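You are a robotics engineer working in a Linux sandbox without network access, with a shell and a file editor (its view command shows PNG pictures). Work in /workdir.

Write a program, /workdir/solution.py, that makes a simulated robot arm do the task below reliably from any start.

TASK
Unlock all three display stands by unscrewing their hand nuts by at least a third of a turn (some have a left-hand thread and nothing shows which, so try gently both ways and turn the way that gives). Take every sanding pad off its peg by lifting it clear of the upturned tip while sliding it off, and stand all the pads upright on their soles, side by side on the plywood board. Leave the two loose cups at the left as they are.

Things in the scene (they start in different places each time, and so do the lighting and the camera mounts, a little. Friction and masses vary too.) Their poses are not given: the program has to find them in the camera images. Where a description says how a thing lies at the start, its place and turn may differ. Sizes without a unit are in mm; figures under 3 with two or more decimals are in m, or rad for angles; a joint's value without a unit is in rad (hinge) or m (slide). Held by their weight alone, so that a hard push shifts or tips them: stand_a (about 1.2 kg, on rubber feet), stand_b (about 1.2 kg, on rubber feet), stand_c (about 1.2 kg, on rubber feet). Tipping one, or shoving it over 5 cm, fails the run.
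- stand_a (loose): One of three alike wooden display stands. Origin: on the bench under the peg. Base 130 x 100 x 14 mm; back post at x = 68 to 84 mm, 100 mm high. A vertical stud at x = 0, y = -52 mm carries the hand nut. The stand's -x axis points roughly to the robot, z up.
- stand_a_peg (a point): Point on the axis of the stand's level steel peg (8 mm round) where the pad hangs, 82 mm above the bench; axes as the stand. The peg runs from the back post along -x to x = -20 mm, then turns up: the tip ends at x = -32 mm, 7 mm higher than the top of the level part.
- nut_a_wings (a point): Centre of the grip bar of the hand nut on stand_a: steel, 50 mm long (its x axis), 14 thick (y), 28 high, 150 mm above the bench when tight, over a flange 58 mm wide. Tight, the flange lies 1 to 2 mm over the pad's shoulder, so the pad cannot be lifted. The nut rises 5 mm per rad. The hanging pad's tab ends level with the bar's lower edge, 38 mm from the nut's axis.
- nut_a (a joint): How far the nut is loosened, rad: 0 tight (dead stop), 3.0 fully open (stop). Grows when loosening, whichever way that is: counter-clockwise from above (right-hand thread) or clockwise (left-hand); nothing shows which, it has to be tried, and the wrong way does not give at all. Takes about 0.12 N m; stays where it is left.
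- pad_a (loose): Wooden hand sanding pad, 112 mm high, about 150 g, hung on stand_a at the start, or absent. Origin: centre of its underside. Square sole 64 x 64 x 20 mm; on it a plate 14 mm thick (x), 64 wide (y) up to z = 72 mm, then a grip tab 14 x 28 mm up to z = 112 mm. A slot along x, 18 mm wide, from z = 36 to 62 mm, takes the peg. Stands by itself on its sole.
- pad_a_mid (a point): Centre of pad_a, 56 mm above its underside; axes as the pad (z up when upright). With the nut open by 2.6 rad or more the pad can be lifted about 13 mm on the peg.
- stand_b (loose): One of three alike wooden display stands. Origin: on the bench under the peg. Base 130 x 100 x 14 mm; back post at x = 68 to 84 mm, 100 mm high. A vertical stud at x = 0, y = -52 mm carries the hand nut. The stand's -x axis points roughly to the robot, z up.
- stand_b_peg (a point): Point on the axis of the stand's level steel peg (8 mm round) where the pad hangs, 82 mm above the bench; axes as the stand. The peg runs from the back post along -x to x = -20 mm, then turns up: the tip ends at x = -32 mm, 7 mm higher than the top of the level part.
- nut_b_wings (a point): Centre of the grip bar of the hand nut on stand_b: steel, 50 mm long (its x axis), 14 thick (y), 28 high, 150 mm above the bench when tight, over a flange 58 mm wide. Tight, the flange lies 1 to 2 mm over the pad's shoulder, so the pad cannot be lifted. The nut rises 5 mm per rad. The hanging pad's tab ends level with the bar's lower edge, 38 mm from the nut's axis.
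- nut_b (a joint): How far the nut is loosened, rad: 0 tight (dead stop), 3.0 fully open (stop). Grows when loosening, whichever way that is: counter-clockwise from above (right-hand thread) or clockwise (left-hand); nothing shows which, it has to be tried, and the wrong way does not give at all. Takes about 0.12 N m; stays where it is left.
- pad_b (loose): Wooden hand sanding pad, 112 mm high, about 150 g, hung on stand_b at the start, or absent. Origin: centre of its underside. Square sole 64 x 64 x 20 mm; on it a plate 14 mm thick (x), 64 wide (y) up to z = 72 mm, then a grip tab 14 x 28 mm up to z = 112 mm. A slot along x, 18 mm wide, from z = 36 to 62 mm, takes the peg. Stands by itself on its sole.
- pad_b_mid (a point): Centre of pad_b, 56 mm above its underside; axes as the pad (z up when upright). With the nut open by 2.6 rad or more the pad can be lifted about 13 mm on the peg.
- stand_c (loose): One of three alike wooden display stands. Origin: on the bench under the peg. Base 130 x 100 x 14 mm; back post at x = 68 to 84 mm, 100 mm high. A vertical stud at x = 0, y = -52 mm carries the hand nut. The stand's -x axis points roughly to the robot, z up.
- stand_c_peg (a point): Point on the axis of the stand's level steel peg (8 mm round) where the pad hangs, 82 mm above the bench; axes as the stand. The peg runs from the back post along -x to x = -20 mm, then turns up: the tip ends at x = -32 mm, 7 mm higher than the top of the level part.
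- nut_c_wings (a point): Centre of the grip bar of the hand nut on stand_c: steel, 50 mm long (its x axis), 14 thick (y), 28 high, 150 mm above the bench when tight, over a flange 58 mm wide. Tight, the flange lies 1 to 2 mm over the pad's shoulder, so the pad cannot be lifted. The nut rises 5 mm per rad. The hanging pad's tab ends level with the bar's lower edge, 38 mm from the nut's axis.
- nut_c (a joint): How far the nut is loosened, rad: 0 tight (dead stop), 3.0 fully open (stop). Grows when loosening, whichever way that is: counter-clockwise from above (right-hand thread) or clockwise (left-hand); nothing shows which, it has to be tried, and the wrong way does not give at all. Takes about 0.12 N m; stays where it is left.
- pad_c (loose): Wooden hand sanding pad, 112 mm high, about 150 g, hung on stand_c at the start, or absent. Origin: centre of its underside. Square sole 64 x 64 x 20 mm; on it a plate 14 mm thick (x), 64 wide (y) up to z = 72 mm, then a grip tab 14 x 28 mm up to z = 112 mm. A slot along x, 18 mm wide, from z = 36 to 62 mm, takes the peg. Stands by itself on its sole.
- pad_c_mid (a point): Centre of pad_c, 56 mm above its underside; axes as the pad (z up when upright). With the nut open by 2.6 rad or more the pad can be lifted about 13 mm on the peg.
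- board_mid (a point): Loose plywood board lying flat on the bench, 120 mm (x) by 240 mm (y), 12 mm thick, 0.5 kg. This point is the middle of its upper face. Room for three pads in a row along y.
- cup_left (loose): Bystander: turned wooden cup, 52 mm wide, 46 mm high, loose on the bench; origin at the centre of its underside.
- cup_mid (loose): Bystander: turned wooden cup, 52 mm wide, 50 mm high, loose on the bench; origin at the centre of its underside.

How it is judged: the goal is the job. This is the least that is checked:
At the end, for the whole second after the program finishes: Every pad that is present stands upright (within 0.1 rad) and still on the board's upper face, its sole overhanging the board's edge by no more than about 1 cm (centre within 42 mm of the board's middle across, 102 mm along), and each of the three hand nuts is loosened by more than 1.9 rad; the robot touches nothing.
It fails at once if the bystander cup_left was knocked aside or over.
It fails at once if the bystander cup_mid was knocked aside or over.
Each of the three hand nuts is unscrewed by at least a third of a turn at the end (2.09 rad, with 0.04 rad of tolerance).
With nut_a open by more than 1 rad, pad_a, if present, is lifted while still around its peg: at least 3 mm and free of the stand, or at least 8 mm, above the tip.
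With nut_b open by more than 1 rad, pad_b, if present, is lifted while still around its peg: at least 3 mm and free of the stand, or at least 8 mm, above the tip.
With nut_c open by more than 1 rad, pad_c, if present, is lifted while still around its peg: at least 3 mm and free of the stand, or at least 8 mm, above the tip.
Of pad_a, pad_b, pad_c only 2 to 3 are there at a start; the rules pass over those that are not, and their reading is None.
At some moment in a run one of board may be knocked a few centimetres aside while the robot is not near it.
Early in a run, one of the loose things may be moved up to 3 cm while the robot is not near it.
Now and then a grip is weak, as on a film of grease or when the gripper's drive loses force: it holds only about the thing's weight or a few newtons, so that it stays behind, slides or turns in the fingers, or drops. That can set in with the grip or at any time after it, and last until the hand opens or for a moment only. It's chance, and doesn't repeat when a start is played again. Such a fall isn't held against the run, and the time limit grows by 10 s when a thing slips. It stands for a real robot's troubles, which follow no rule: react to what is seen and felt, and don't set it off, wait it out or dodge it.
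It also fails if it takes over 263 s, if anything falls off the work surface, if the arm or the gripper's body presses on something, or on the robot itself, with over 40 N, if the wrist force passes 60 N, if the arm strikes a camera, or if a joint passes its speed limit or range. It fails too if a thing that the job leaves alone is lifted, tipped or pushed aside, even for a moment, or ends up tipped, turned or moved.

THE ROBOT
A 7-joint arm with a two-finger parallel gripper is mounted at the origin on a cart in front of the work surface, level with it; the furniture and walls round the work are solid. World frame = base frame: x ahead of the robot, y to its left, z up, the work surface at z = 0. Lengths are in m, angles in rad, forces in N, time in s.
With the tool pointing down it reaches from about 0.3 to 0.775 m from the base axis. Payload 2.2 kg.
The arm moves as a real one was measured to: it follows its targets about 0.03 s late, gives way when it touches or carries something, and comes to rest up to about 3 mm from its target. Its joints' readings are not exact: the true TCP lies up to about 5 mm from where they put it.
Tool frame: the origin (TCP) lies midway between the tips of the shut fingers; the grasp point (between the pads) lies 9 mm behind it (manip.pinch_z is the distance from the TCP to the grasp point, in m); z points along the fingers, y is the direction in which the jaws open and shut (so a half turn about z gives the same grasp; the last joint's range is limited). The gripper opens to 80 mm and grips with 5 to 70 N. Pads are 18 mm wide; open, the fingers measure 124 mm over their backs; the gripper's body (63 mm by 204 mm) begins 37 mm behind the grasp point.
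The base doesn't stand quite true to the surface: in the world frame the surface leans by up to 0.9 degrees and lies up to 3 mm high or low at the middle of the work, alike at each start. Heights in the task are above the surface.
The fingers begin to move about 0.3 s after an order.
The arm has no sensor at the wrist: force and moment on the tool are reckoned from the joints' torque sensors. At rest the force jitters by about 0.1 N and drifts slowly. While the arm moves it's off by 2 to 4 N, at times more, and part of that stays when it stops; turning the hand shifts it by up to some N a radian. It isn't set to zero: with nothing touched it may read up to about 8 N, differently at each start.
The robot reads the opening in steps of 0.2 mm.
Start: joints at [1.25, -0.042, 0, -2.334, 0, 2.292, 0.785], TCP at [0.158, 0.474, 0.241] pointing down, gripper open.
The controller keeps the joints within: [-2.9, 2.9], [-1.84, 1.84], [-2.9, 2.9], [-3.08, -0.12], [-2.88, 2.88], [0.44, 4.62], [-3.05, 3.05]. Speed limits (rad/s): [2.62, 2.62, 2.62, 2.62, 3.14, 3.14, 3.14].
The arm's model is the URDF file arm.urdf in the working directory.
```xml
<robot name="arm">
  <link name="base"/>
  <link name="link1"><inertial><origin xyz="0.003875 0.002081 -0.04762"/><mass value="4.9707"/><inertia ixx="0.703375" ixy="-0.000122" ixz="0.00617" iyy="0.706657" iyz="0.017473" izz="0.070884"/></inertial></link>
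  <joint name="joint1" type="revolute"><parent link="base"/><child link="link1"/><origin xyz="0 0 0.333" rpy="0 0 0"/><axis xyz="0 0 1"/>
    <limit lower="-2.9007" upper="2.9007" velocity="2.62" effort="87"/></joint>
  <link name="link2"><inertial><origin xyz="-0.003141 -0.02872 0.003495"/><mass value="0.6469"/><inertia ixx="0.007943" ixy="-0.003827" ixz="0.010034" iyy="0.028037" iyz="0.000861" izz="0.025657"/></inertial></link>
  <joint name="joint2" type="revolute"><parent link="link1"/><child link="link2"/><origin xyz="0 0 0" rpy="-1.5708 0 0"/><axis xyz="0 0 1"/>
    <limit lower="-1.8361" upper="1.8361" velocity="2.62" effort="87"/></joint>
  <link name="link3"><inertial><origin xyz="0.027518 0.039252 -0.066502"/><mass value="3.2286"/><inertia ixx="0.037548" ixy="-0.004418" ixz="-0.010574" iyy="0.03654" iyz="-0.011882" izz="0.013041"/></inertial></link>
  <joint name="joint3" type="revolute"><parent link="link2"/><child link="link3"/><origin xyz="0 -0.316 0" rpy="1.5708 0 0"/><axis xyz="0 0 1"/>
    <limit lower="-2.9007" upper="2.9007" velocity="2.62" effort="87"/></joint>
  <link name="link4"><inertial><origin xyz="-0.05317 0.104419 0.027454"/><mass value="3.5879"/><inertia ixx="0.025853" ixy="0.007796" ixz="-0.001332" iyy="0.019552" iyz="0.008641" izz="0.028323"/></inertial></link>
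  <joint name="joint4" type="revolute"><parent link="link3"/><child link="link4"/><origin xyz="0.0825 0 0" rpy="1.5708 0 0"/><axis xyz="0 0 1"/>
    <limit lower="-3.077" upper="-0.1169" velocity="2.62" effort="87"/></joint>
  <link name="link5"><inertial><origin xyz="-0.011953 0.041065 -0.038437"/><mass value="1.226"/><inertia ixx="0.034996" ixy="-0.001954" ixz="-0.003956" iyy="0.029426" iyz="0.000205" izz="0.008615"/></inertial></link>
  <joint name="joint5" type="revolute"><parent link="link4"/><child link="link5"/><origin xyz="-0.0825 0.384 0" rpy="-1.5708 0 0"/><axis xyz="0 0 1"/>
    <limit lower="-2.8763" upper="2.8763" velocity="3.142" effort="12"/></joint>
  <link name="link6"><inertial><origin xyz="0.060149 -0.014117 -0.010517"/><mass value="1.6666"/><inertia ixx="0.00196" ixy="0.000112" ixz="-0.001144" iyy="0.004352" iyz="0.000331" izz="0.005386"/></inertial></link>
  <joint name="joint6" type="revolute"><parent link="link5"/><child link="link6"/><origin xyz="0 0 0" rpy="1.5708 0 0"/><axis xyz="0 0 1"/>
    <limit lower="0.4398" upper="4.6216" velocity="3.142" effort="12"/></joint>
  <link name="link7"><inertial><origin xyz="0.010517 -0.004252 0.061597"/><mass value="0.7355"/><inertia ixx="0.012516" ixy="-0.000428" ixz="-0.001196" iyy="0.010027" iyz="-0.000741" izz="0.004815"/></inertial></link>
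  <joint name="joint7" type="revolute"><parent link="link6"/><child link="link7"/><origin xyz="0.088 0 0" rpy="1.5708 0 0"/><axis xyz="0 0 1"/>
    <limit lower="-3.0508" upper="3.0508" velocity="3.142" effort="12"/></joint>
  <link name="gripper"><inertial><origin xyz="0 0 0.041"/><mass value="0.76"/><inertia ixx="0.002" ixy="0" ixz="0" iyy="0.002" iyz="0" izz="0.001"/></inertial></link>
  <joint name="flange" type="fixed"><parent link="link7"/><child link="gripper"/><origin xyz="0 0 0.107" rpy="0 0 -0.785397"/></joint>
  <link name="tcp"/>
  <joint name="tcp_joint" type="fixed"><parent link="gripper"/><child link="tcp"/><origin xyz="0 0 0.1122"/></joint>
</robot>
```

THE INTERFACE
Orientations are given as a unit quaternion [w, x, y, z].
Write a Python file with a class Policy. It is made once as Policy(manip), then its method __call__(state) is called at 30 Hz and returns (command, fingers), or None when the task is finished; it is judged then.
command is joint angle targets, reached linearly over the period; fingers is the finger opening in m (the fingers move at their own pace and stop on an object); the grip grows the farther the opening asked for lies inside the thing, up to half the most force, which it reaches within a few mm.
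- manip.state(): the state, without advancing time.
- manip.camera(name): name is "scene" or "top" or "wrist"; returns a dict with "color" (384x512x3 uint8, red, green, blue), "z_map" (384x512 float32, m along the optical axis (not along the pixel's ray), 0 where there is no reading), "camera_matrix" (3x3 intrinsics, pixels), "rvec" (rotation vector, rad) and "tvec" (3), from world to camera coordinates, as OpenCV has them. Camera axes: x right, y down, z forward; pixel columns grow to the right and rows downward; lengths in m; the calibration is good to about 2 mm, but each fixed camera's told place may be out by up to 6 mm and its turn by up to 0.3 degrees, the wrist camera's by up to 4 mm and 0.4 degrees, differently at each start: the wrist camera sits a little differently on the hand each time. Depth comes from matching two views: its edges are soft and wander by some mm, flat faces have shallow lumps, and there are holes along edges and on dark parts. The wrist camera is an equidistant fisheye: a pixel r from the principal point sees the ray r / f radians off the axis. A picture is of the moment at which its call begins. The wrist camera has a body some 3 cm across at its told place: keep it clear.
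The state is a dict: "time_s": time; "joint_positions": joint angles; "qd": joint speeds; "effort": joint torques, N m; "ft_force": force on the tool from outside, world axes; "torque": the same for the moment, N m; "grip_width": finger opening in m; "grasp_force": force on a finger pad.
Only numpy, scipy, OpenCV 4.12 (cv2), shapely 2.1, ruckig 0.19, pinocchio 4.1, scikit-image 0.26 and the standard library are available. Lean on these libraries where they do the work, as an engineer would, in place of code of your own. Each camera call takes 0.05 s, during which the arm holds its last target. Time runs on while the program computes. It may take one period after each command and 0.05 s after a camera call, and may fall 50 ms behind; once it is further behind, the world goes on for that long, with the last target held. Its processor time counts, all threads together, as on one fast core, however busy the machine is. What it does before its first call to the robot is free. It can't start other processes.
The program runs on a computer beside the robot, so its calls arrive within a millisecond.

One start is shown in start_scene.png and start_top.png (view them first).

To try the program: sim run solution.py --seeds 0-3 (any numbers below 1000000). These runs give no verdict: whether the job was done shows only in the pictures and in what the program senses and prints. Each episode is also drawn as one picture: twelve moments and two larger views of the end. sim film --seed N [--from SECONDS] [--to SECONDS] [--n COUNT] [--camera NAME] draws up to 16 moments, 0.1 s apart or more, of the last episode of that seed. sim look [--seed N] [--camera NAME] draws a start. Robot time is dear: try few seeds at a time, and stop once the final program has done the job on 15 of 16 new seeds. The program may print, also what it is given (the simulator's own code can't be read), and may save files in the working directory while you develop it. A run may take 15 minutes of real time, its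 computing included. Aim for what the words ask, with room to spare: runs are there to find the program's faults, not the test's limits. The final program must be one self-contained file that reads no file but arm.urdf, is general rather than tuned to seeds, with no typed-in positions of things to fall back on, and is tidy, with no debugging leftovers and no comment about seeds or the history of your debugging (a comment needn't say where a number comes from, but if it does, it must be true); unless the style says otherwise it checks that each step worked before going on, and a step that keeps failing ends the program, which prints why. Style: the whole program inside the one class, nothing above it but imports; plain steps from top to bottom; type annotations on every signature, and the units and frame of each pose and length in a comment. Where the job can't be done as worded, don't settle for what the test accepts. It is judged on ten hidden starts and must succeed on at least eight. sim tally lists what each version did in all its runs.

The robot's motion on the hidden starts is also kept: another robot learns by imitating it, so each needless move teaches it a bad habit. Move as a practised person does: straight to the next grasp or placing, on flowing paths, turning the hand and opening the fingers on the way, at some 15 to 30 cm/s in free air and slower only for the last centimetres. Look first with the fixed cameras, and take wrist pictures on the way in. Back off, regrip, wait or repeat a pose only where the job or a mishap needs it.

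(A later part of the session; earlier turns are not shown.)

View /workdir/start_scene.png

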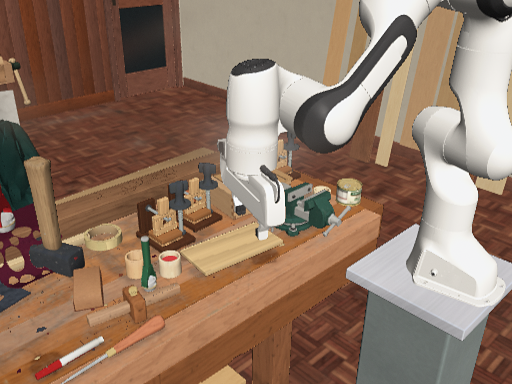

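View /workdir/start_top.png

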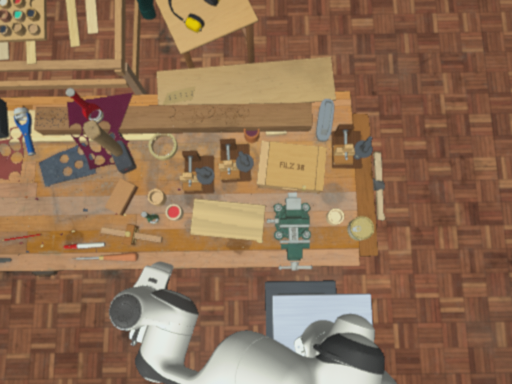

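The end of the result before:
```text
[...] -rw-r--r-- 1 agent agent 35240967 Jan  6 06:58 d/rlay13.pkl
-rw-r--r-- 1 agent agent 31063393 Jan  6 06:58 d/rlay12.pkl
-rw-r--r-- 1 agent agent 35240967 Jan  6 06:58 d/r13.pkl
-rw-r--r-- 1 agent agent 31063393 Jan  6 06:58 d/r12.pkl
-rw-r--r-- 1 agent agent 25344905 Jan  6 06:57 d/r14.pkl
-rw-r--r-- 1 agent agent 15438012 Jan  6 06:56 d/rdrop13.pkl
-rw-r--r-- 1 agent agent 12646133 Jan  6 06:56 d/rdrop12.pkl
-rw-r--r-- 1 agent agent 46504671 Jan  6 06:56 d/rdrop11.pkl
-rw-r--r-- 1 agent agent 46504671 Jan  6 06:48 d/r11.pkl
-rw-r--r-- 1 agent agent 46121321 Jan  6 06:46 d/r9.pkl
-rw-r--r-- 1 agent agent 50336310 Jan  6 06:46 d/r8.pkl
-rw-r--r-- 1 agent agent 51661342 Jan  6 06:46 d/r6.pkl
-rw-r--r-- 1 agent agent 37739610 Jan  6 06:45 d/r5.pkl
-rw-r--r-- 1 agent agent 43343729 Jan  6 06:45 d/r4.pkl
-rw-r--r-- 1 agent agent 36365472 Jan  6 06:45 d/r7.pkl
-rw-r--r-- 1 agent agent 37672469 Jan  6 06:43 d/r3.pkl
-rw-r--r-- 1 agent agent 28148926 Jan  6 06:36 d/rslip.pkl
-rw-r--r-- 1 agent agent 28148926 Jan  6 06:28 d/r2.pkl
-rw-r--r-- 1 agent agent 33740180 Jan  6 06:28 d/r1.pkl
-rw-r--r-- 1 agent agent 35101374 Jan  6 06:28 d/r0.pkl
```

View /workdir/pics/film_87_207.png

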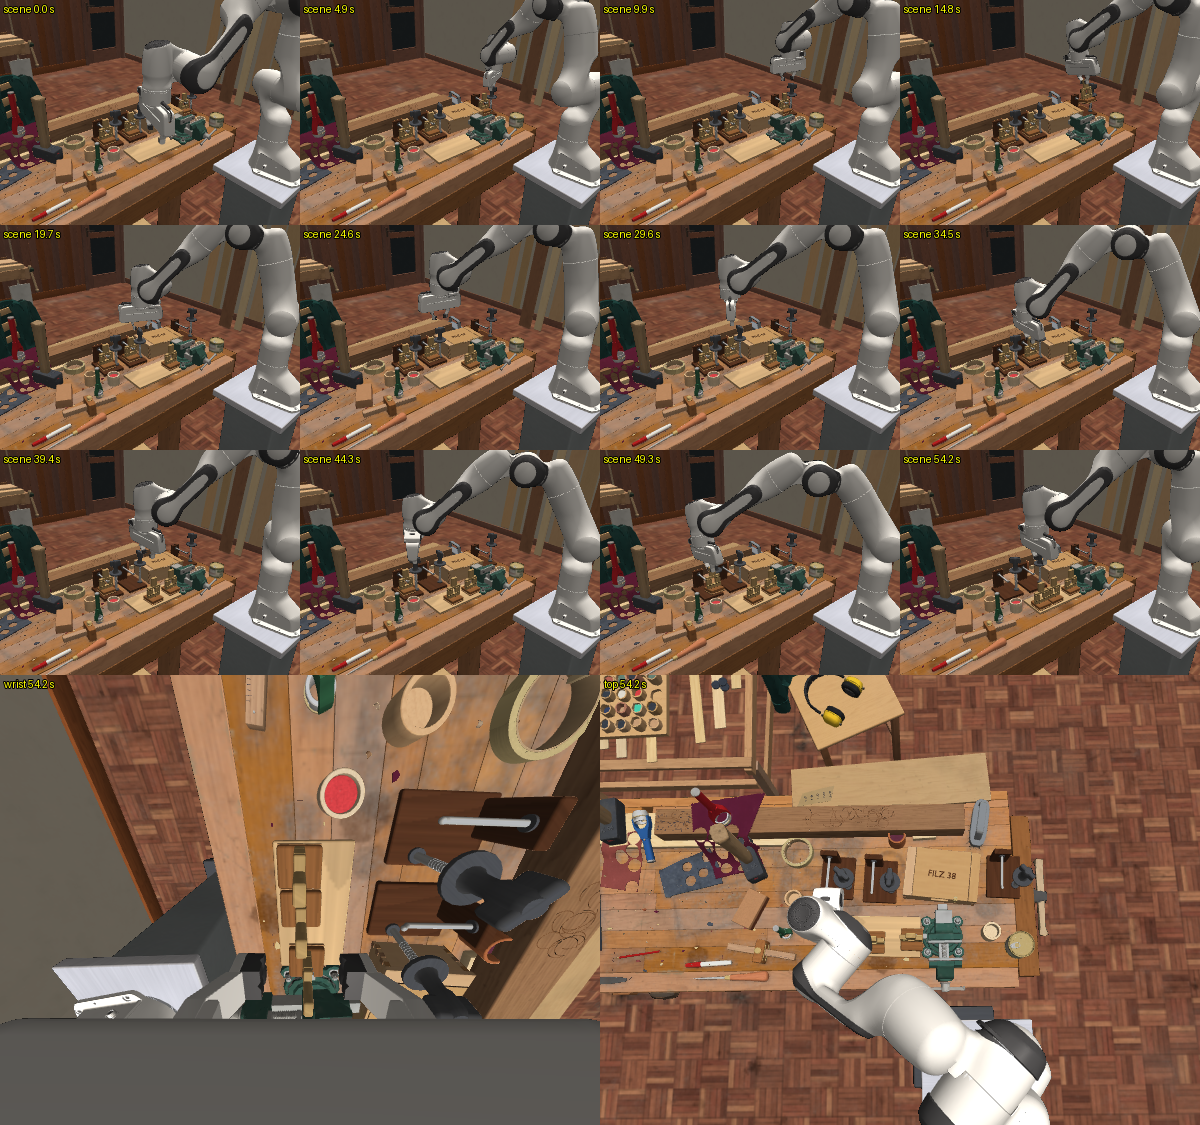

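```bash
cd /workdir && cat > ob.py <<'E'
from u import *
import sys,re,importlib
import sol_v200, solution
class Mn:
    pinch_z=.0088
    def __init__(s,pics): s.q=list(pics[:3]);s.st=pics[0][1]
    def state(s): return s.st
    def camera(s,n):
        a=s.q.pop(0);assert a[0]==n;return a[2]
def mk(mod,pics):
    p=mod.Policy(Mn(pics));p._calibrate_wrist_camera();p._survey();return p
def cl(p,pic):
    p.manip.q=[pic];p.state=pic[1];return p._cloud(pic[0])
if __name__=='__main__':
  for r in sys.argv[1:]:
    log,pics,txt=pickle.load(open(f'd/r{r}.pkl','rb'))
    P=[mk(m,pics) for m in (sol_v200,solution)]
    rows=[[f"{p.board.translation[0]*1e3:.0f},{p.board.translation[1]*1e3:.0f}"] for p in P]
    for l in txt[1:]:
        m=re.match(r'\s*([\d.]+) board (\w+)',l)
        if not m: continue
        pic=[x for x in pics if x[0]==m[2] and x[1]['time_s']<=float(m[1])+.01][-1]
        for p,row in zip(P,rows):
            ok=p._see_board(cl(p,pic));b=p.board.translation*1e3
            if ok: row.append(f"{m[2][0]}{b[0]:.0f},{b[1]:.0f},{p._yaw(p.board)*100:+.0f}")
            else: row.append('-')
    print(r,'old',*rows[0]);print(r,'new',*rows[1])
E
python3 - <<'E'
from ed import *
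rep("""        self.clutter = np.empty((0, 3))  # points on the things that the job leaves alone
""","""        self.clutter = np.empty((0, 3))  # points on the things that the job leaves alone
        self.lookalikes = np.empty((0, 3))  # points on other things as high as the board
""")
rep("""        raised = cloud[cloud[:, 2] > 0.027]
        tall""","""        level = cloud[np.abs(cloud[:, 2] - 0.015) < 0.008]
        self.lookalikes = level[self._distances(self.BOARD, self.board, level) > 0.01]
        raised = cloud[cloud[:, 2] > 0.027]
        tall""")
rep("""    STAND = np.array([""","""    BOARD = np.array([[0, 0, -0.006, 0.060, 0.120, 0.006]])  # board frame
    STAND = np.array([""")
rep("""        board = (np.array([[0, 0, -0.006, 0.06, 0.12, 0.003]]), self.board)
""","""        board = (self.BOARD, self._pose([0, 0, -0.003]) * self.board)
""")
rep("""        votes = np.sign(self._count(like, corner, cell, size) - self._count(unlike, corner, cell, size))
""","""        votes = np.sign(self._count(like, corner, cell, size) - self._count(unlike, corner, cell, size))
        votes[(votes > 0) & (cv2.dilate(self._count(self.lookalikes, corner, cell, size), np.ones((5, 5))) > 0)] = 0
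""")
E
python3 ob.py 207 100 101 102 4 5 6 7 8 9 11 12 13 14 3
```

```text
207 old 388,270 - t386,268,-4 - w390,234,-3 w388,277,-3 w389,276,-3 w388,277,-3 w391,276,-2 w387,277,-4 w388,276,-2 w389,275,-4 w391,274,-3
207 new 388,270 - t387,270,-4 - w391,264,-3 w388,277,-4 w389,275,-3 w388,277,-4 w390,275,-4 w388,276,-3 w388,276,-3 w390,275,-3 w391,275,-3
100 old 349,288 - t383,292,-12 - w383,302,-12 w379,304,-12 w378,303,-12 w383,303,-11 w381,301,-11
100 new 349,288 - t383,293,-12 - w383,302,-12 w378,303,-12 w378,303,-12 w383,301,-11 w381,303,-11
101 old 319,310 - t315,310,+9 - w317,315,+7 w271,332,+11 - w272,332,+11 w271,331,+12 w273,331,+11 w274,333,+12 w273,331,+11
101 new 319,310 - t316,310,+9 - w317,315,+6 w271,332,+11 - w273,332,+11 w272,330,+12 w273,331,+11 w273,333,+10 w272,331,+11
102 old 358,308 w345,306,+11 w346,305,+11 w348,305,+11 w347,303,+12 w345,305,+11 w350,304,+12 w348,304,+11
102 new 358,308 w346,306,+11 w347,304,+11 w349,304,+11 w347,303,+12 w346,304,+12 w349,304,+11 w349,303,+11
4 old 357,292 w374,283,-8 w375,283,-9 w377,284,-8 w375,282,-7 w374,284,-8 w375,282,-9
4 new 357,292 w373,284,-8 w374,284,-8 w376,284,-8 w374,283,-8 w373,285,-10 w377,283,-8
5 old 332,347 - t330,349,+12 - w389,330,+13 w384,331,+14 w384,332,+14 w389,331,+15
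5 new 332,347 - t330,349,+12 - w389,332,+13 w384,330,+14 w384,331,+15 -
6 old 405,296 - t403,336,+6 - w401,339,+9 w398,339,+9 w398,339,+9 w397,339,+8 w398,339,+9 w401,339,+9
6 new 405,296 - t403,335,+6 - w401,338,+10 w398,338,+9 w399,338,+10 w398,338,+9 w399,338,+9 w401,338,+9
7 old 390,300 - t332,317,+9 - w332,316,+11 w328,317,+12 w329,317,+11 w333,316,+11
7 new 390,300 - t332,317,+10 - w334,316,+11 w329,317,+12 w329,317,+11 w334,316,+11
8 old 317,363 - t316,363,+0 - w313,365,-1 w325,392,-3 w325,392,-4 w327,390,-4 w325,390,-4 w324,390,-5 w328,389,-3
8 new 317,363 - t316,363,+0 - w313,365,-1 w324,391,-4 w326,391,-4 w327,387,-4 w325,387,-3 w324,387,-3 -
9 old 358,318 - t356,317,-7 - w349,316,-8 w347,315,-7 w346,317,-8 w349,315,-8
9 new 358,318 - t356,317,-7 - w349,316,-8 w347,315,-7 w346,317,-8 w350,315,-7
11 old 329,307 - t330,308,+7 - - w340,314,+9 w328,331,+8 w327,332,+7 w329,331,+9 w330,333,+8 w326,331,+7 w328,329,+8 w329,329,+8 w331,331,+8
11 new 329,307 - t330,308,+7 - - w340,314,+9 w328,331,+8 w328,332,+7 w329,330,+8 w331,332,+8 w326,330,+7 w328,330,+8 w330,329,+8 w331,331,+8
12 old 402,308 - t424,338,-2 - w418,339,+0 w420,339,+0 w418,338,+0 w419,339,-1 w419,342,+2 w418,337,+1 w419,335,+2 w421,337,+1
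12 new 402,308 - t424,337,-2 - w418,339,-0 w420,339,-0 w418,339,-0 w419,339,-1 w419,339,+1 w418,337,+2 w420,336,+1 w421,337,+2
13 old 352,313 - t354,311,-13 - w343,311,-12 w342,311,-9 w343,312,-10 w342,314,-10 w342,312,-11 w341,311,-11 w342,312,-11 w341,311,-11 w351,294,-12 w350,295,-12
13 new 352,313 - t354,311,-13 - w343,311,-12 w343,311,-10 w343,311,-10 w343,313,-11 w341,313,-10 w340,312,-10 w341,313,-11 w343,311,-10 w351,294,-11 w350,295,-11
14 old 367,288 - t366,287,+1 - w365,285,+3 w372,277,+1 w371,257,+1 w369,248,+2 w371,246,+0
14 new 367,288 - t366,287,+1 - w365,286,+2 w372,277,+0 w371,278,+0 w369,280,+1 w371,281,-0
3 old 356,302
3 new 356,302
```

```bash
cd /workdir && cat > oc.py <<'E'
from ob import *
for r in sys.argv[1:]:
    log,pics,txt=pickle.load(open(f'd/r{r}.pkl','rb'))
    p=mk(solution,pics);out=[]
    for l in txt:
        m=re.match(r'\s*([\d.]+) board (\w+)',l)
        if not m: continue
        pic=[x for x in pics if x[0]==m[2] and x[1]['time_s']<=float(m[1])+.01][-1]
        if not p._see_board(cl(p,pic)): continue
        W=cloud(pic[2],pic[0]=='wrist').reshape(-1,3);C=pic[2]['color'].reshape(-1,3).astype(float)+1
        L=p._apply(p.board.inverse(),W);k=np.all(np.abs(L)<[.05,.1,.005],1)
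        q=C[k,0]/C[k,2];g=C[k,0]/C[k,1]
        out.append(f"{m[2][0]} {np.percentile(q,2):.2f}/{np.percentile(g,2):.2f}")
    print(r,*out,sep=' | ')
E
python3 oc.py 207 100 101 102 4 5 6 7 8 9 11 12 13 14 15 16 17 18
```

```text
207 | t 1.58/1.13 | t 1.59/1.14 | w 1.57/1.17 | w 1.52/1.14 | w 1.51/1.13 | w 1.49/1.11 | w 1.58/1.19 | w 1.49/1.11 | w 1.51/1.13 | w 1.57/1.17 | w 1.52/1.14
100 | t 1.51/1.11 | t 1.51/1.11 | w 1.52/1.15 | w 1.40/1.08 | w 1.42/1.09 | w 1.52/1.15 | w 1.48/1.12
101 | t 1.55/1.11 | t 1.55/1.11 | w 1.47/1.09 | w 1.31/1.04 | w 1.45/1.09 | w 1.40/1.07 | w 1.42/1.08 | w 1.42/1.08 | w 1.43/1.09
102 | t 1.54/1.11 | w 1.38/1.06 | w 1.38/1.06 | w 1.62/1.19 | w 1.47/1.10 | w 1.49/1.11 | w 1.61/1.18 | w 1.54/1.13
4 | t 1.56/1.09 | w 1.34/1.04 | w 1.32/1.03 | w 1.51/1.09 | w 1.40/1.06 | w 1.41/1.06 | w 1.50/1.08
5 | t 1.54/1.12 | t 1.53/1.12 | w 1.40/1.09 | w 1.26/1.04 | w 1.27/1.04
6 | t 1.52/1.13 | t 1.52/1.13 | w 1.56/1.20 | w 1.47/1.13 | w 1.46/1.12 | w 1.46/1.12 | w 1.49/1.15 | w 1.56/1.20
7 | t 1.61/1.17 | t 1.61/1.17 | w 1.56/1.17 | w 1.32/1.06 | w 1.26/1.03 | w 1.54/1.16
8 | t 1.44/1.09 | t 1.45/1.09 | w 1.38/1.08 | w 1.36/1.07 | w 1.34/1.06 | w 1.37/1.07 | w 1.37/1.07 | w 1.37/1.07
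9 | t 1.52/1.08 | t 1.52/1.08 | w 1.46/1.08 | w 1.31/1.04 | w 1.31/1.04 | w 1.46/1.08
11 | t 1.60/1.11 | t 1.60/1.11 | w 1.61/1.14 | w 1.57/1.11 | w 1.54/1.10 | w 1.59/1.13 | w 1.63/1.16 | w 1.54/1.10 | w 1.58/1.12 | w 1.59/1.13 | w 1.60/1.13
12 | t 1.60/1.10 | t 1.60/1.10 | w 1.55/1.10 | w 1.57/1.11 | w 1.50/1.08 | w 1.54/1.10 | w 1.54/1.10 | w 1.49/1.08 | w 1.53/1.09 | w 1.55/1.11
13 | t 1.55/1.16 | t 1.55/1.16 | w 1.48/1.13 | w 1.50/1.15 | w 1.45/1.12 | w 1.48/1.13 | w 1.48/1.13 | w 1.52/1.17 | w 1.52/1.17 | w 1.48/1.13 | w 1.50/1.15 | w 1.52/1.16
14 | t 1.57/1.09 | t 1.59/1.10 | w 1.60/1.15 | w 1.60/1.15 | w 1.60/1.15 | w 1.59/1.15 | w 1.60/1.15
15 | t 1.56/1.14 | w 1.51/1.12 | w 1.52/1.13
16 | t 1.50/1.08 | w 1.46/1.08 | w 1.46/1.08 | w 1.50/1.11 | w 1.54/1.14 | w 1.53/1.14
17 | t 1.49/1.09 | w 1.33/1.04 | w 1.29/1.03 | w 1.42/1.07 | w 1.45/1.08 | w 1.50/1.11
18 | t 1.70/1.13 | w 1.58/1.11 | w 1.59/1.11 | w 1.65/1.14 | w 1.61/1.12 | w 1.80/1.25
```

```bash
cd /workdir && cp sol_v200.py solution.py && python3 - <<'E'
from ed import *
rep("""        A wrist picture's points leave out soft edges and, as a rule, the hand.
""","""        Close to the bench only wood is kept, so that the vise's foot cannot pass for the board.
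        A wrist picture's points leave out soft edges and, as a rule, the hand.
""")
rep("""        keep = (points[:, 2] > -0.04) & (np.hypot(points[:, 0], points[:, 1]) < 0.9)
""","""        wooden = picture["color"][rows, columns, 0] > 1.15 * picture["color"][rows, columns, 2]
        keep = (points[:, 2] > np.where(wooden, -0.04, 0.024)) & (np.hypot(points[:, 0], points[:, 1]) < 0.9)
""")
E
python3 ob.py 207 100 101 102 4 5 6 7 8 9 11 12 13 14 15 16 17 18; sed -i 's/range(18)/range(43)/' off.py; python3 off.py | cut -c1-60 > new.txt; sed 's/import solution,time/import sol_v200 as solution,time/' off.py > off0.py; python3 off0.py | cut -c1-60 > old.txt; paste old.txt new.txt
```

```text
207 old 388,270 - t386,268,-4 - w390,234,-3 w388,277,-3 w389,276,-3 w388,277,-3 w391,276,-2 w387,277,-4 w388,276,-2 w389,275,-4 w391,274,-3
207 new 388,271 - t386,271,-4 - w391,269,-3 w389,277,-3 w387,277,-3 w389,277,-3 w390,275,-4 w387,277,-3 w388,276,-3 w389,275,-3 w391,275,-3
100 old 349,288 - t383,292,-12 - w383,302,-12 w379,304,-12 w378,303,-12 w383,303,-11 w381,301,-11
100 new 349,288 - t385,292,-12 - w381,303,-11 w379,303,-11 w378,304,-14 w382,302,-12 w381,303,-11
101 old 319,310 - t315,310,+9 - w317,315,+7 w271,332,+11 - w272,332,+11 w271,331,+12 w273,331,+11 w274,333,+12 w273,331,+11
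101 new 319,310 - t316,310,+9 - w317,315,+6 w271,332,+11 - w273,332,+11 w271,331,+12 w273,331,+11 w273,333,+10 w272,331,+11
102 old 358,308 w345,306,+11 w346,305,+11 w348,305,+11 w347,303,+12 w345,305,+11 w350,304,+12 w348,304,+11
102 new 358,308 w345,306,+11 w347,305,+11 w349,305,+11 w347,303,+12 w346,304,+11 w350,303,+12 w349,305,+11
4 old 357,292 w374,283,-8 w375,283,-9 w377,284,-8 w375,282,-7 w374,284,-8 w375,282,-9
4 new 357,292 w373,284,-8 w374,284,-8 w376,284,-8 w374,283,-8 w373,285,-10 w377,283,-7
5 old 332,347 - t330,349,+12 - w389,330,+13 w384,331,+14 w384,332,+14 w389,331,+15
5 new 332,347 - t330,349,+12 - w389,330,+13 w384,331,+14 w384,332,+14 w389,331,+15
6 old 405,296 - t403,336,+6 - w401,339,+9 w398,339,+9 w398,339,+9 w397,339,+8 w398,339,+9 w401,339,+9
6 new 405,296 - t404,336,+6 - w402,339,+9 w397,339,+8 w399,339,+10 w397,339,+9 w399,340,+9 w400,340,+9
7 old 390,300 - t332,317,+9 - w332,316,+11 w328,317,+12 w329,317,+11 w333,316,+11
7 new 390,300 - t332,316,+9 - w332,316,+12 w327,317,+12 w329,316,+11 w333,316,+12
8 old 317,363 - t316,363,+0 - w313,365,-1 w325,392,-3 w325,392,-4 w327,390,-4 w325,390,-4 w324,390,-5 w328,389,-3
8 new 317,365 - t316,362,+0 - w311,365,+0 w326,392,-3 w324,391,-3 w329,389,-3 w324,390,-5 w325,390,-3 w326,389,-4
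9 old 358,318 - t356,317,-7 - w349,316,-8 w347,315,-7 w346,317,-8 w349,315,-8
9 new 358,318 - t356,316,-7 - w349,316,-8 w347,315,-7 w346,317,-8 w349,315,-8
11 old 329,307 - t330,308,+7 - - w340,314,+9 w328,331,+8 w327,332,+7 w329,331,+9 w330,333,+8 w326,331,+7 w328,329,+8 w329,329,+8 w331,331,+8
11 new 329,307 - t330,309,+7 - - w340,314,+8 w327,331,+8 w329,332,+8 w330,330,+9 w332,333,+9 w327,330,+8 w327,330,+8 w329,328,+8 w330,331,+8
12 old 402,308 - t424,338,-2 - w418,339,+0 w420,339,+0 w418,338,+0 w419,339,-1 w419,342,+2 w418,337,+1 w419,335,+2 w421,337,+1
12 new 402,308 - t424,337,-2 - w418,339,-0 w420,339,-0 w418,337,-0 w418,339,-0 w420,341,+2 w418,338,+2 w420,336,+1 w421,338,+2
13 old 352,313 - t354,311,-13 - w343,311,-12 w342,311,-9 w343,312,-10 w342,314,-10 w342,312,-11 w341,311,-11 w342,312,-11 w341,311,-11 w351,294,-12 w350,295,-12
13 new 352,313 - t354,311,-13 - w343,311,-12 w342,311,-9 w343,312,-10 w342,314,-10 w342,312,-11 w341,311,-11 w342,312,-11 w341,311,-11 w351,294,-12 w350,295,-12
14 old 367,288 - t366,287,+1 - w365,285,+3 w372,277,+1 w371,257,+1 w369,248,+2 w371,246,+0
14 new 367,288 - t366,287,+2 - w365,285,+3 w372,276,+1 w371,276,+1 w369,277,+1 w371,275,+0
15 old 403,310 w398,309,+2 w397,310,+0
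15 new 403,310 w398,309,+2 w397,310,+0
16 old 317,293 w313,279,-1 w314,279,-2 w319,279,+0 w317,282,-1 w319,285,-1
16 new 317,290 w313,280,-1 w314,280,-2 w319,278,+0 w317,283,-1 w319,284,+0
17 old 329,317 w330,314,-11 w332,314,-12 w315,287,-12 w313,289,-12 w315,291,-11
17 new 328,316 w333,314,-11 w331,313,-12 w314,286,-12 w313,288,-12 w315,291,-13
18 old 317,318 w310,313,+0 w312,313,+1 w313,311,+2 w360,315,-0 w360,320,-0
18 new 317,318 w310,313,+0 w312,313,+1 w313,311,+2 w360,315,-0 w360,320,-0
0 0.22 [-3.6  1.5 -1.9] [0.4 0.3] 0.13 | [ 0.515 -0.133] y-0	0 0.26 [-3.6  1.5 -1.9] [0.4 0.3] 0.13 | [ 0.515 -0.133] y-0
1 0.22 [-3.5 -2.6 -0.9] [0.37  0.313] -0.04 | [ 0.504 -0.13 	1 0.23 [-3.5 -2.6 -0.9] [0.37  0.313] -0.04 | [ 0.504 -0.13 
2 0.22 [-5.3  0.5  0.4] [0.321 0.351] 0.04 | [ 0.52  -0.157]	2 0.23 [-5.3  0.5  0.4] [0.32 0.35] 0.06 | [ 0.52  -0.157] y
3 0.22 [-1.6  0.5 -1.8] [0.356 0.299] 0.04 | [ 0.528 -0.153]	3 0.23 [-1.6  0.5 -1.8] [0.356 0.299] 0.04 | [ 0.528 -0.153]
4 0.22 [-1.6  0.3  3. ] [0.357 0.29 ] -0.08 | [ 0.529 -0.124	4 0.24 [-1.6  0.3  3. ] [0.357 0.29 ] -0.08 | [ 0.529 -0.124
5 0.24 [-0.   1.2  2.2] [0.329 0.35 ] 0.1 | [ 0.565 -0.161] 	5 0.24 [-0.   1.2  2.2] [0.331 0.35 ] 0.08 | [ 0.565 -0.161]
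6 0.22 [-2.2  1.5 -2.6] [0.4   0.295] 0.08 | [ 0.612 -0.161]	6 0.22 [-2.2  1.5 -2.6] [0.4   0.295] 0.08 | [ 0.612 -0.161]
7 0.22 [-2.3 -1.1 -0.6] [0.39  0.299] 0.11 | [ 0.543 -0.134]	7 0.23 [-2.3 -1.1 -0.6] [0.39 0.3 ] 0.1 | [ 0.543 -0.134] y-
8 0.22 [-3.2 -1.4 -0.8] [0.317 0.363] 0.0 | [ 0.528 -0.141] 	8 0.22 [-3.2 -1.4 -0.8] [0.317 0.363] 0.0 | [ 0.528 -0.141] 
9 0.23 [-2.1  1.9 -1.3] [0.359 0.315] -0.08 | [ 0.592 -0.144	9 0.22 [-2.1  1.9 -1.3] [0.357 0.317] -0.06 | [ 0.592 -0.144
10 0.24 [-4.5 -2.3  1.7] [0.405 0.297] 0.03 | [ 0.518 -0.161	10 0.23 [-4.5 -2.3  1.7] [0.405 0.297] 0.03 | [ 0.518 -0.161
11 0.23 [-5.3  1.   0.9] [0.329 0.305] 0.08 | [ 0.601 -0.136	11 0.28 [-5.3  1.   0.9] [0.329 0.305] 0.08 | [ 0.601 -0.136
12 0.21 [-0.4  0.  -2.8] [0.402 0.308] 0.0 | [ 0.575 -0.14 ]	12 0.22 [-0.4  0.  -2.8] [0.402 0.308] 0.0 | [ 0.575 -0.14 ]
13 0.22 [-2.   2.1 -2.1] [0.352 0.313] -0.12 | [ 0.537 -0.14	13 0.24 [-2.   2.1 -2.1] [0.352 0.313] -0.12 | [ 0.537 -0.14
14 0.22 [-3.5  1.2 -1.3] [0.365 0.283] 0.0 | [ 0.506 -0.135]	14 0.24 [-3.5  1.2 -1.3] [0.367 0.283] 0.0 | [ 0.506 -0.135]
15 0.22 [-1.2 -3.2 -2.5] [0.402 0.313] 0.0 | [ 0.51  -0.147]	15 0.24 [-1.2 -3.2 -2.5] [0.402 0.31 ] 0.0 | [ 0.51  -0.147]
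16 0.22 [-4.1 -0.5 -2.2] [0.317 0.293] 0.0 | [ 0.496 -0.147]	16 0.23 [-4.1 -0.5 -2.2] [0.317 0.293] 0.0 | [ 0.496 -0.147]
17 0.23 [ 0.5 -0.5 -2.6] [0.331 0.316] -0.1 | [ 0.589 -0.134	17 0.24 [ 0.5 -0.5 -2.6] [0.331 0.316] -0.1 | [ 0.589 -0.134
18 0.22 [-3.4  1.9 -0.2] [0.376 0.297] -0.12 | [ 0.593 -0.12	18 0.23 [-3.4  1.9 -0.2] [0.376 0.297] -0.12 | [ 0.593 -0.12
19 0.23 [-3.4 -2.  -0.2] [0.404 0.308] 0.09 | [ 0.615 -0.14 	19 0.22 [-3.4 -2.  -0.2] [0.404 0.307] 0.1 | [ 0.615 -0.14 ]
20 0.21 [-1.8  0.4 -1.4] [0.397 0.288] 0.0 | [ 0.516 -0.135]	20 0.23 [-1.8  0.4 -1.4] [0.397 0.288] 0.0 | [ 0.516 -0.135]
21 0.21 [-0.9  0.1 -0.8] [0.361 0.304] 0.0 | [ 0.507 -0.138]	21 0.23 [-0.9  0.1 -0.8] [0.36  0.305] 0.01 | [ 0.507 -0.138
22 0.21 [-3.8  0.6  1.2] [0.36  0.297] 0.1 | [ 0.481 -0.154]	22 0.22 [-3.8  0.6  1.2] [0.361 0.297] 0.09 | [ 0.481 -0.154
23 0.21 [-2.7  0.4 -3.3] [0.327 0.308] 0.0 | [ 0.595 -0.139]	23 0.23 [-2.7  0.4 -3.3] [0.327 0.308] 0.0 | [ 0.595 -0.139]
24 0.23 [ 0.8 -3.   1.5] [0.357 0.313] 0.0 | [ 0.5   -0.141]	24 0.23 [ 0.8 -3.   1.5] [0.357 0.313] 0.0 | [ 0.5   -0.141]
25 0.21 [-3.9 -2.1 -0.5] [0.391 0.298] -0.12 | [ 0.562 -0.14	25 0.22 [-3.9 -2.1 -0.5] [0.391 0.298] -0.12 | [ 0.562 -0.14
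26 0.21 [-5.3 -0.5 -1. ] [0.401 0.279] -0.08 | [ 0.569 -0.13	26 0.24 [-5.3 -0.5 -1. ] [0.401 0.279] -0.08 | [ 0.569 -0.13
27 0.23 [-2.1  2.4  1.3] [0.33  0.292] 0.1 | [ 0.511 -0.126]	27 0.2 [-2.1  2.4  1.3] [0.33  0.295] 0.08 | [ 0.511 -0.126]
28 0.24 [-1.1 -1.8  2. ] [0.324 0.325] 0.06 | [ 0.611 -0.137	28 0.2 [-1.1 -1.8  2. ] [0.324 0.325] 0.06 | [ 0.612 -0.138]
29 0.21 [-4.   0.4 -2.3] [0.337 0.318] 0.0 | [ 0.548 -0.15 ]	29 0.17 [-4.   0.4 -2.3] [0.337 0.32 ] 0.0 | [ 0.548 -0.15 ]
30 0.22 [-4.6  0.5  1.3] [0.312 0.363] 0.0 | [ 0.546 -0.154]	30 0.17 [-4.6  0.5  1.3] [0.312 0.363] 0.0 | [ 0.546 -0.154]
31 0.21 [-0.   2.7 -0.2] [0.344 0.312] 0.02 | [ 0.587 -0.141	31 0.18 [-0.   2.7 -0.2] [0.344 0.312] 0.02 | [ 0.587 -0.141
32 0.21 [-1.6 -0.1 -1.8] [0.347 0.323] 0.0 | [ 0.531 -0.144]	32 0.23 [-1.6 -0.1 -1.8] [0.347 0.323] 0.0 | [ 0.531 -0.145]
33 0.19 [1.6 0.4 0.6] [0.385 0.314] -0.05 | [ 0.483 -0.136] 	33 0.23 [1.6 0.4 0.6] [0.384 0.315] -0.05 | [ 0.483 -0.136] 
34 0.16 [-4.3 -1.8 -1. ] [0.39  0.303] 0.0 | [ 0.6   -0.135]	34 0.23 [-4.3 -1.8 -1. ] [0.39  0.303] 0.0 | [ 0.6   -0.135]
35 0.16 [-4.6  1.   2.3] [0.329 0.317] -0.08 | [ 0.53  -0.15	35 0.23 [-4.6  1.   2.3] [0.329 0.317] -0.08 | [ 0.53  -0.15
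36 0.16 [-2.2  1.9  1.9] [0.339 0.297] -0.05 | [ 0.519 -0.15	36 0.24 [-2.2  1.9  1.9] [0.339 0.297] -0.05 | [ 0.519 -0.15
37 0.16 [-3.8 -0.8  2.6] [0.357 0.298] 0.0 | [ 0.598 -0.133]	37 0.23 [-3.8 -0.8  2.6] [0.357 0.298] 0.0 | [ 0.598 -0.133]
38 0.14 [-4.4  0.9 -1. ] [0.392 0.3  ] 0.0 | [ 0.488 -0.145]	38 0.21 [-4.4  0.9 -1. ] [0.392 0.298] 0.0 | [ 0.489 -0.144]
39 0.15 [-1.   1.9  0.6] [0.392 0.288] 0.0 | [ 0.488 -0.147]	39 0.22 [-1.   1.9  0.6] [0.392 0.288] 0.0 | [ 0.488 -0.147]
40 0.15 [-3.2 -2.3  3.2] [0.321 0.308] -0.08 | [ 0.551 -0.13	40 0.21 [-3.2 -2.3  3.2] [0.321 0.308] -0.08 | [ 0.551 -0.13
41 0.15 [ 0.2  0.  -2.5] [0.32  0.378] 0.0 | [ 0.584 -0.127]	41 0.21 [ 0.2  0.  -2.5] [0.32  0.378] 0.0 | [ 0.584 -0.127]
42 0.15 [-2.7 -1.5 -0.5] [0.384 0.313] -0.08 | [ 0.521 -0.13	42 0.21 [-2.7 -1.5 -0.5] [0.384 0.313] -0.08 | [ 0.52  -0.13
```

```bash
cd /workdir && python3 - <<'E'
from ed import *
rep("""        cloud = self._thin(self._within(cloud, (tool * self.held).act(np.array([0, 0, 0.05])), 0.08), 0.003)
        cloud = cloud[cloud[:, 2] > 0.02]
        sample = cloud[::1 + len(cloud) // 500]
        in_front = sample + 0.04 * (self._eye() - sample)  # seen to be empty
""","""        cloud = self._thin(self._within(cloud, (tool * self.held).act(np.array([0, 0, 0.05])), 0.08), 0.003)
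        cloud = cloud[cloud[:, 2] > 0.02]
""")
rep("""        best = np.argmax([np.sum(np.abs(self._distances(self.PAD, guess, sample)) < 0.0025)
                          - 2 * np.sum(self._distances(self.PAD, guess, in_front) < -0.002)
                          for guess in guesses])
""","""        best = self._likeliest(guesses, cloud)
""")
rep("""    def _see_fallen_pad(""","""    def _see_placed_pad(self, expected: pin.SE3, cloud: np.ndarray) -> pin.SE3 | None:
        \"\"\"Pose of the pad near an expected pose, if it stands on the board.\"\"\"
        cloud = self._thin(self._within(cloud[cloud[:, 2] > 0.02], expected.translation, 0.07), 0.003)
        heading = self.board.rotation[:, 1]  # along the row, where one pad looks much like the next
        guesses = [self._pose(shift * heading) * expected for shift in np.linspace(-0.03, 0.03, 7)]
        pad, seen = self._fit(self.PAD, guesses[self._likeliest(guesses, cloud)], cloud, range(6))
        return pad if seen > 100 and self._stands_on_board(pad) else None

    def _likeliest(self, guesses: list[pin.SE3], cloud: np.ndarray) -> int:
        \"\"\"Index of the pad pose that has most wrist camera points on it and hides the fewest.\"\"\"
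        sample = cloud[::1 + len(cloud) // 500]
        in_front = sample + 0.04 * (self._eye() - sample)  # seen to be empty
        return int(np.argmax([np.sum(np.abs(self._distances(self.PAD, guess, sample)) < 0.0025)
                              - 2 * np.sum(self._distances(self.PAD, guess, in_front) < -0.002)
                              for guess in guesses]))

    def _see_fallen_pad(""")
E
cat > od.py <<'E'
from ob import *
import time
for r in sys.argv[1:]:
    log,pics,txt=pickle.load(open(f'd/r{r}.pkl','rb'))
    p=mk(solution,pics)
    nums=lambda l:[float(x) for x in re.findall(r'-?\d+\.\d*(?:e[+-]\d+)?',l)]
    k=max(i for i,l in enumerate(txt) if 'board wrist [' in l);b=nums(txt[k])
    p.board=p._pose(np.array(b[1:4])/1e3,b[6]);c=cl(p,pics[-1])
    f=p._fit
    def g(*a,**k):
        p.last=f(*a,**k);return p.last
    p._fit=g
    for l in txt[k:]:
        if 'on board' not in l: continue
        v=nums(l);out=[]
        for d in (0,.012,-.012,.03,-.03):
            t=time.process_time();q=p._see_placed_pad(p.board*p._pose(np.array(v[1:4])/1e3+[0,d,0],v[6]),c);t=time.process_time()-t
            x=p.board.inverse()*p.last[0]
            out.append(f"{'ok' if q is not None else 'NO'} {x.translation[0]*1e3:.0f},{x.translation[1]*1e3:.0f},{x.translation[2]*1e3:.0f} t{np.arccos(x.rotation[2,2]):.3f} n{p.last[1]}")
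        print(r,v[2],*out,round(t,3),sep=' | ')
E
python3 od.py 207 100 101 102 4 5 6 7 8 9 11 12 13
```

```text
207 | -57.3 | ok -12,-93,1 t0.054 n550 | ok -12,-93,1 t0.055 n505 | ok -12,-93,1 t0.054 n555 | ok -20,14,0 t0.003 n451 | ok -12,-93,1 t0.054 n555 | 0.015
207 | 18.7 | ok -21,19,0 t0.008 n325 | ok -21,19,0 t0.008 n325 | ok -21,19,0 t0.008 n325 | ok -21,19,0 t0.008 n325 | ok -20,19,0 t0.004 n329 | 0.012
207 | 88.0 | ok -22,88,-0 t0.006 n407 | ok -22,88,0 t0.003 n407 | ok -22,88,0 t0.005 n405 | ok -21,88,-0 t0.003 n406 | ok -22,88,-0 t0.006 n407 | 0.009
100 | -39.6 | ok 1,-40,0 t0.002 n319 | ok 1,-40,0 t0.002 n319 | ok 1,-40,0 t0.002 n319 | ok 1,-40,0 t0.002 n319 | ok 1,-40,0 t0.002 n319 | 0.012
100 | 39.6 | ok 1,39,0 t0.005 n402 | ok 1,39,0 t0.005 n402 | ok 1,39,0 t0.005 n402 | ok 1,39,0 t0.005 n402 | ok 1,39,0 t0.005 n402 | 0.009
101 | -80.9 | ok 7,-81,0 t0.010 n427 | ok 7,-81,0 t0.010 n427 | ok 7,-81,0 t0.010 n427 | ok 7,-81,0 t0.010 n427 | ok 7,-81,0 t0.010 n427 | 0.018
101 | 0.7 | ok -0,1,0 t0.004 n329 | ok -0,1,0 t0.004 n329 | ok -0,1,0 t0.004 n329 | ok 0,1,0 t0.003 n322 | ok -0,1,0 t0.004 n329 | 0.008
101 | 78.8 | ok 0,78,-0 t0.016 n387 | ok 0,78,-0 t0.016 n387 | ok 0,78,-0 t0.016 n387 | ok 0,78,-0 t0.016 n387 | ok 0,78,-0 t0.016 n387 | 0.009
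102 | -39.0 | ok 0,-39,0 t0.003 n337 | ok 0,-39,0 t0.004 n337 | ok 0,-39,0 t0.003 n337 | ok 0,-39,0 t0.003 n337 | ok 0,-39,0 t0.003 n337 | 0.01
102 | 38.3 | ok 1,38,-0 t0.010 n384 | ok 2,38,-0 t0.010 n384 | ok 2,38,-0 t0.010 n384 | ok 1,38,-0 t0.010 n384 | ok 1,38,-0 t0.010 n384 | 0.009
4 | 38.8 | ok -10,38,-0 t0.008 n392 | ok -10,38,-0 t0.008 n392 | ok -10,38,-0 t0.008 n392 | ok -10,38,-0 t0.008 n392 | ok -10,38,-0 t0.008 n392 | 0.011
4 | -38.5 | ok 1,-39,0 t0.009 n323 | ok 1,-39,0 t0.009 n323 | ok 1,-39,0 t0.009 n323 | ok 1,-39,0 t0.009 n323 | ok 1,-39,0 t0.009 n323 | 0.009
4 | 37.8 | ok -10,38,-0 t0.008 n392 | ok -10,38,-0 t0.008 n392 | ok -10,38,-0 t0.008 n392 | ok -10,38,-0 t0.008 n392 | ok -10,38,-0 t0.008 n392 | 0.01
5 | 39.6 | ok -20,39,-0 t0.002 n332 | ok -20,39,-0 t0.002 n332 | ok -20,39,-0 t0.002 n332 | ok -20,39,-0 t0.002 n332 | ok -20,39,-0 t0.002 n332 | 0.012
5 | -41.0 | ok -22,-41,0 t0.009 n298 | ok -22,-41,0 t0.009 n298 | ok -22,-41,0 t0.009 n298 | ok -22,-41,0 t0.009 n298 | ok -22,-41,0 t0.009 n298 | 0.009
5 | 39.3 | ok -20,39,-0 t0.002 n332 | ok -20,39,-0 t0.002 n332 | ok -20,39,-0 t0.002 n332 | ok -20,39,-0 t0.002 n332 | ok -20,39,-0 t0.002 n332 | 0.011
6 | 39.3 | ok -0,38,0 t0.005 n399 | ok -0,38,0 t0.005 n399 | ok -0,38,0 t0.005 n399 | ok -0,38,0 t0.005 n399 | ok -0,38,0 t0.005 n399 | 0.011
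6 | -41.3 | ok 0,-41,0 t0.009 n340 | ok 0,-41,0 t0.009 n340 | ok 0,-41,0 t0.009 n340 | ok 0,-41,0 t0.009 n340 | ok 0,-41,0 t0.009 n340 | 0.009
6 | 38.5 | ok -0,38,0 t0.005 n399 | ok -0,38,0 t0.005 n399 | ok -0,38,0 t0.005 n399 | ok -0,38,0 t0.005 n399 | ok -0,38,0 t0.005 n399 | 0.009
7 | 39.7 | ok 0,38,-0 t0.010 n346 | ok 0,38,-0 t0.010 n346 | ok 0,38,-0 t0.010 n346 | ok 0,38,-0 t0.010 n346 | ok 0,38,-0 t0.010 n346 | 0.007
7 | -39.8 | ok -1,-40,1 t0.010 n310 | ok -1,-40,1 t0.009 n310 | ok -1,-40,1 t0.010 n310 | ok -1,-40,1 t0.010 n310 | ok -1,-40,1 t0.010 n310 | 0.004
7 | 38.6 | ok 0,38,-0 t0.010 n346 | ok 0,38,-0 t0.010 n346 | ok 0,38,-0 t0.010 n346 | ok 0,38,-0 t0.010 n346 | ok 0,38,-0 t0.010 n346 | 0.006
8 | 78.6 | ok -10,77,-0 t0.008 n401 | ok -10,77,-0 t0.008 n401 | ok -10,77,-0 t0.008 n401 | ok -10,77,-0 t0.008 n401 | ok -10,77,-0 t0.008 n401 | 0.006
8 | -80.6 | ok -3,-81,0 t0.020 n450 | ok -3,-81,0 t0.020 n450 | ok -3,-81,0 t0.020 n450 | ok -3,-81,0 t0.020 n450 | ok -3,-81,0 t0.020 n450 | 0.006
8 | -0.1 | ok -12,0,-0 t0.018 n320 | ok -12,0,-0 t0.018 n320 | ok -12,0,-0 t0.018 n320 | ok -12,0,-0 t0.018 n320 | ok -12,0,-0 t0.018 n320 | 0.008
8 | 77.7 | ok -10,77,-0 t0.008 n401 | ok -10,77,-0 t0.008 n401 | ok -10,77,-0 t0.008 n401 | ok -10,77,-0 t0.008 n401 | ok -10,77,-0 t0.008 n401 | 0.005
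9 | 39.2 | ok -11,26,0 t0.008 n390 | ok -12,26,0 t0.012 n386 | ok -11,26,0 t0.008 n390 | ok -12,26,0 t0.010 n363 | ok -11,26,0 t0.008 n390 | 0.012
9 | -45.7 | ok -11,-50,0 t0.006 n312 | ok -11,-50,0 t0.006 n312 | ok -11,-50,0 t0.006 n312 | ok -11,-50,0 t0.007 n309 | ok -11,-50,0 t0.006 n312 | 0.007
9 | 42.2 | ok -10,26,0 t0.002 n384 | ok -10,26,0 t0.002 n384 | ok -10,26,0 t0.002 n384 | ok -11,26,0 t0.002 n349 | ok -10,26,0 t0.000 n384 | 0.007
11 | 76.3 | ok 0,79,1 t0.008 n448 | ok 0,79,1 t0.008 n448 | ok 0,79,1 t0.008 n448 | ok 0,79,1 t0.008 n448 | ok 0,79,1 t0.008 n447 | 0.006
11 | -74.8 | ok 2,-76,-0 t0.009 n406 | ok 2,-76,-0 t0.009 n406 | ok 2,-76,-0 t0.009 n406 | ok 2,-76,-0 t0.009 n406 | ok 2,-76,-0 t0.009 n406 | 0.005
11 | 1.6 | ok 0,1,0 t0.008 n452 | ok 0,1,0 t0.008 n452 | ok 0,1,0 t0.008 n452 | ok 0,1,0 t0.008 n452 | ok 0,1,0 t0.008 n452 | 0.006
11 | 77.3 | ok 0,79,1 t0.008 n448 | ok 0,79,1 t0.008 n448 | ok 0,79,1 t0.008 n448 | ok 0,79,1 t0.008 n448 | ok 0,79,1 t0.008 n448 | 0.007
12 | -80.5 | ok 0,-79,-1 t0.006 n480 | ok 0,-79,-1 t0.006 n480 | ok 0,-79,-1 t0.006 n480 | ok 0,-79,-1 t0.006 n480 | ok 0,-79,-1 t0.006 n480 | 0.005
```

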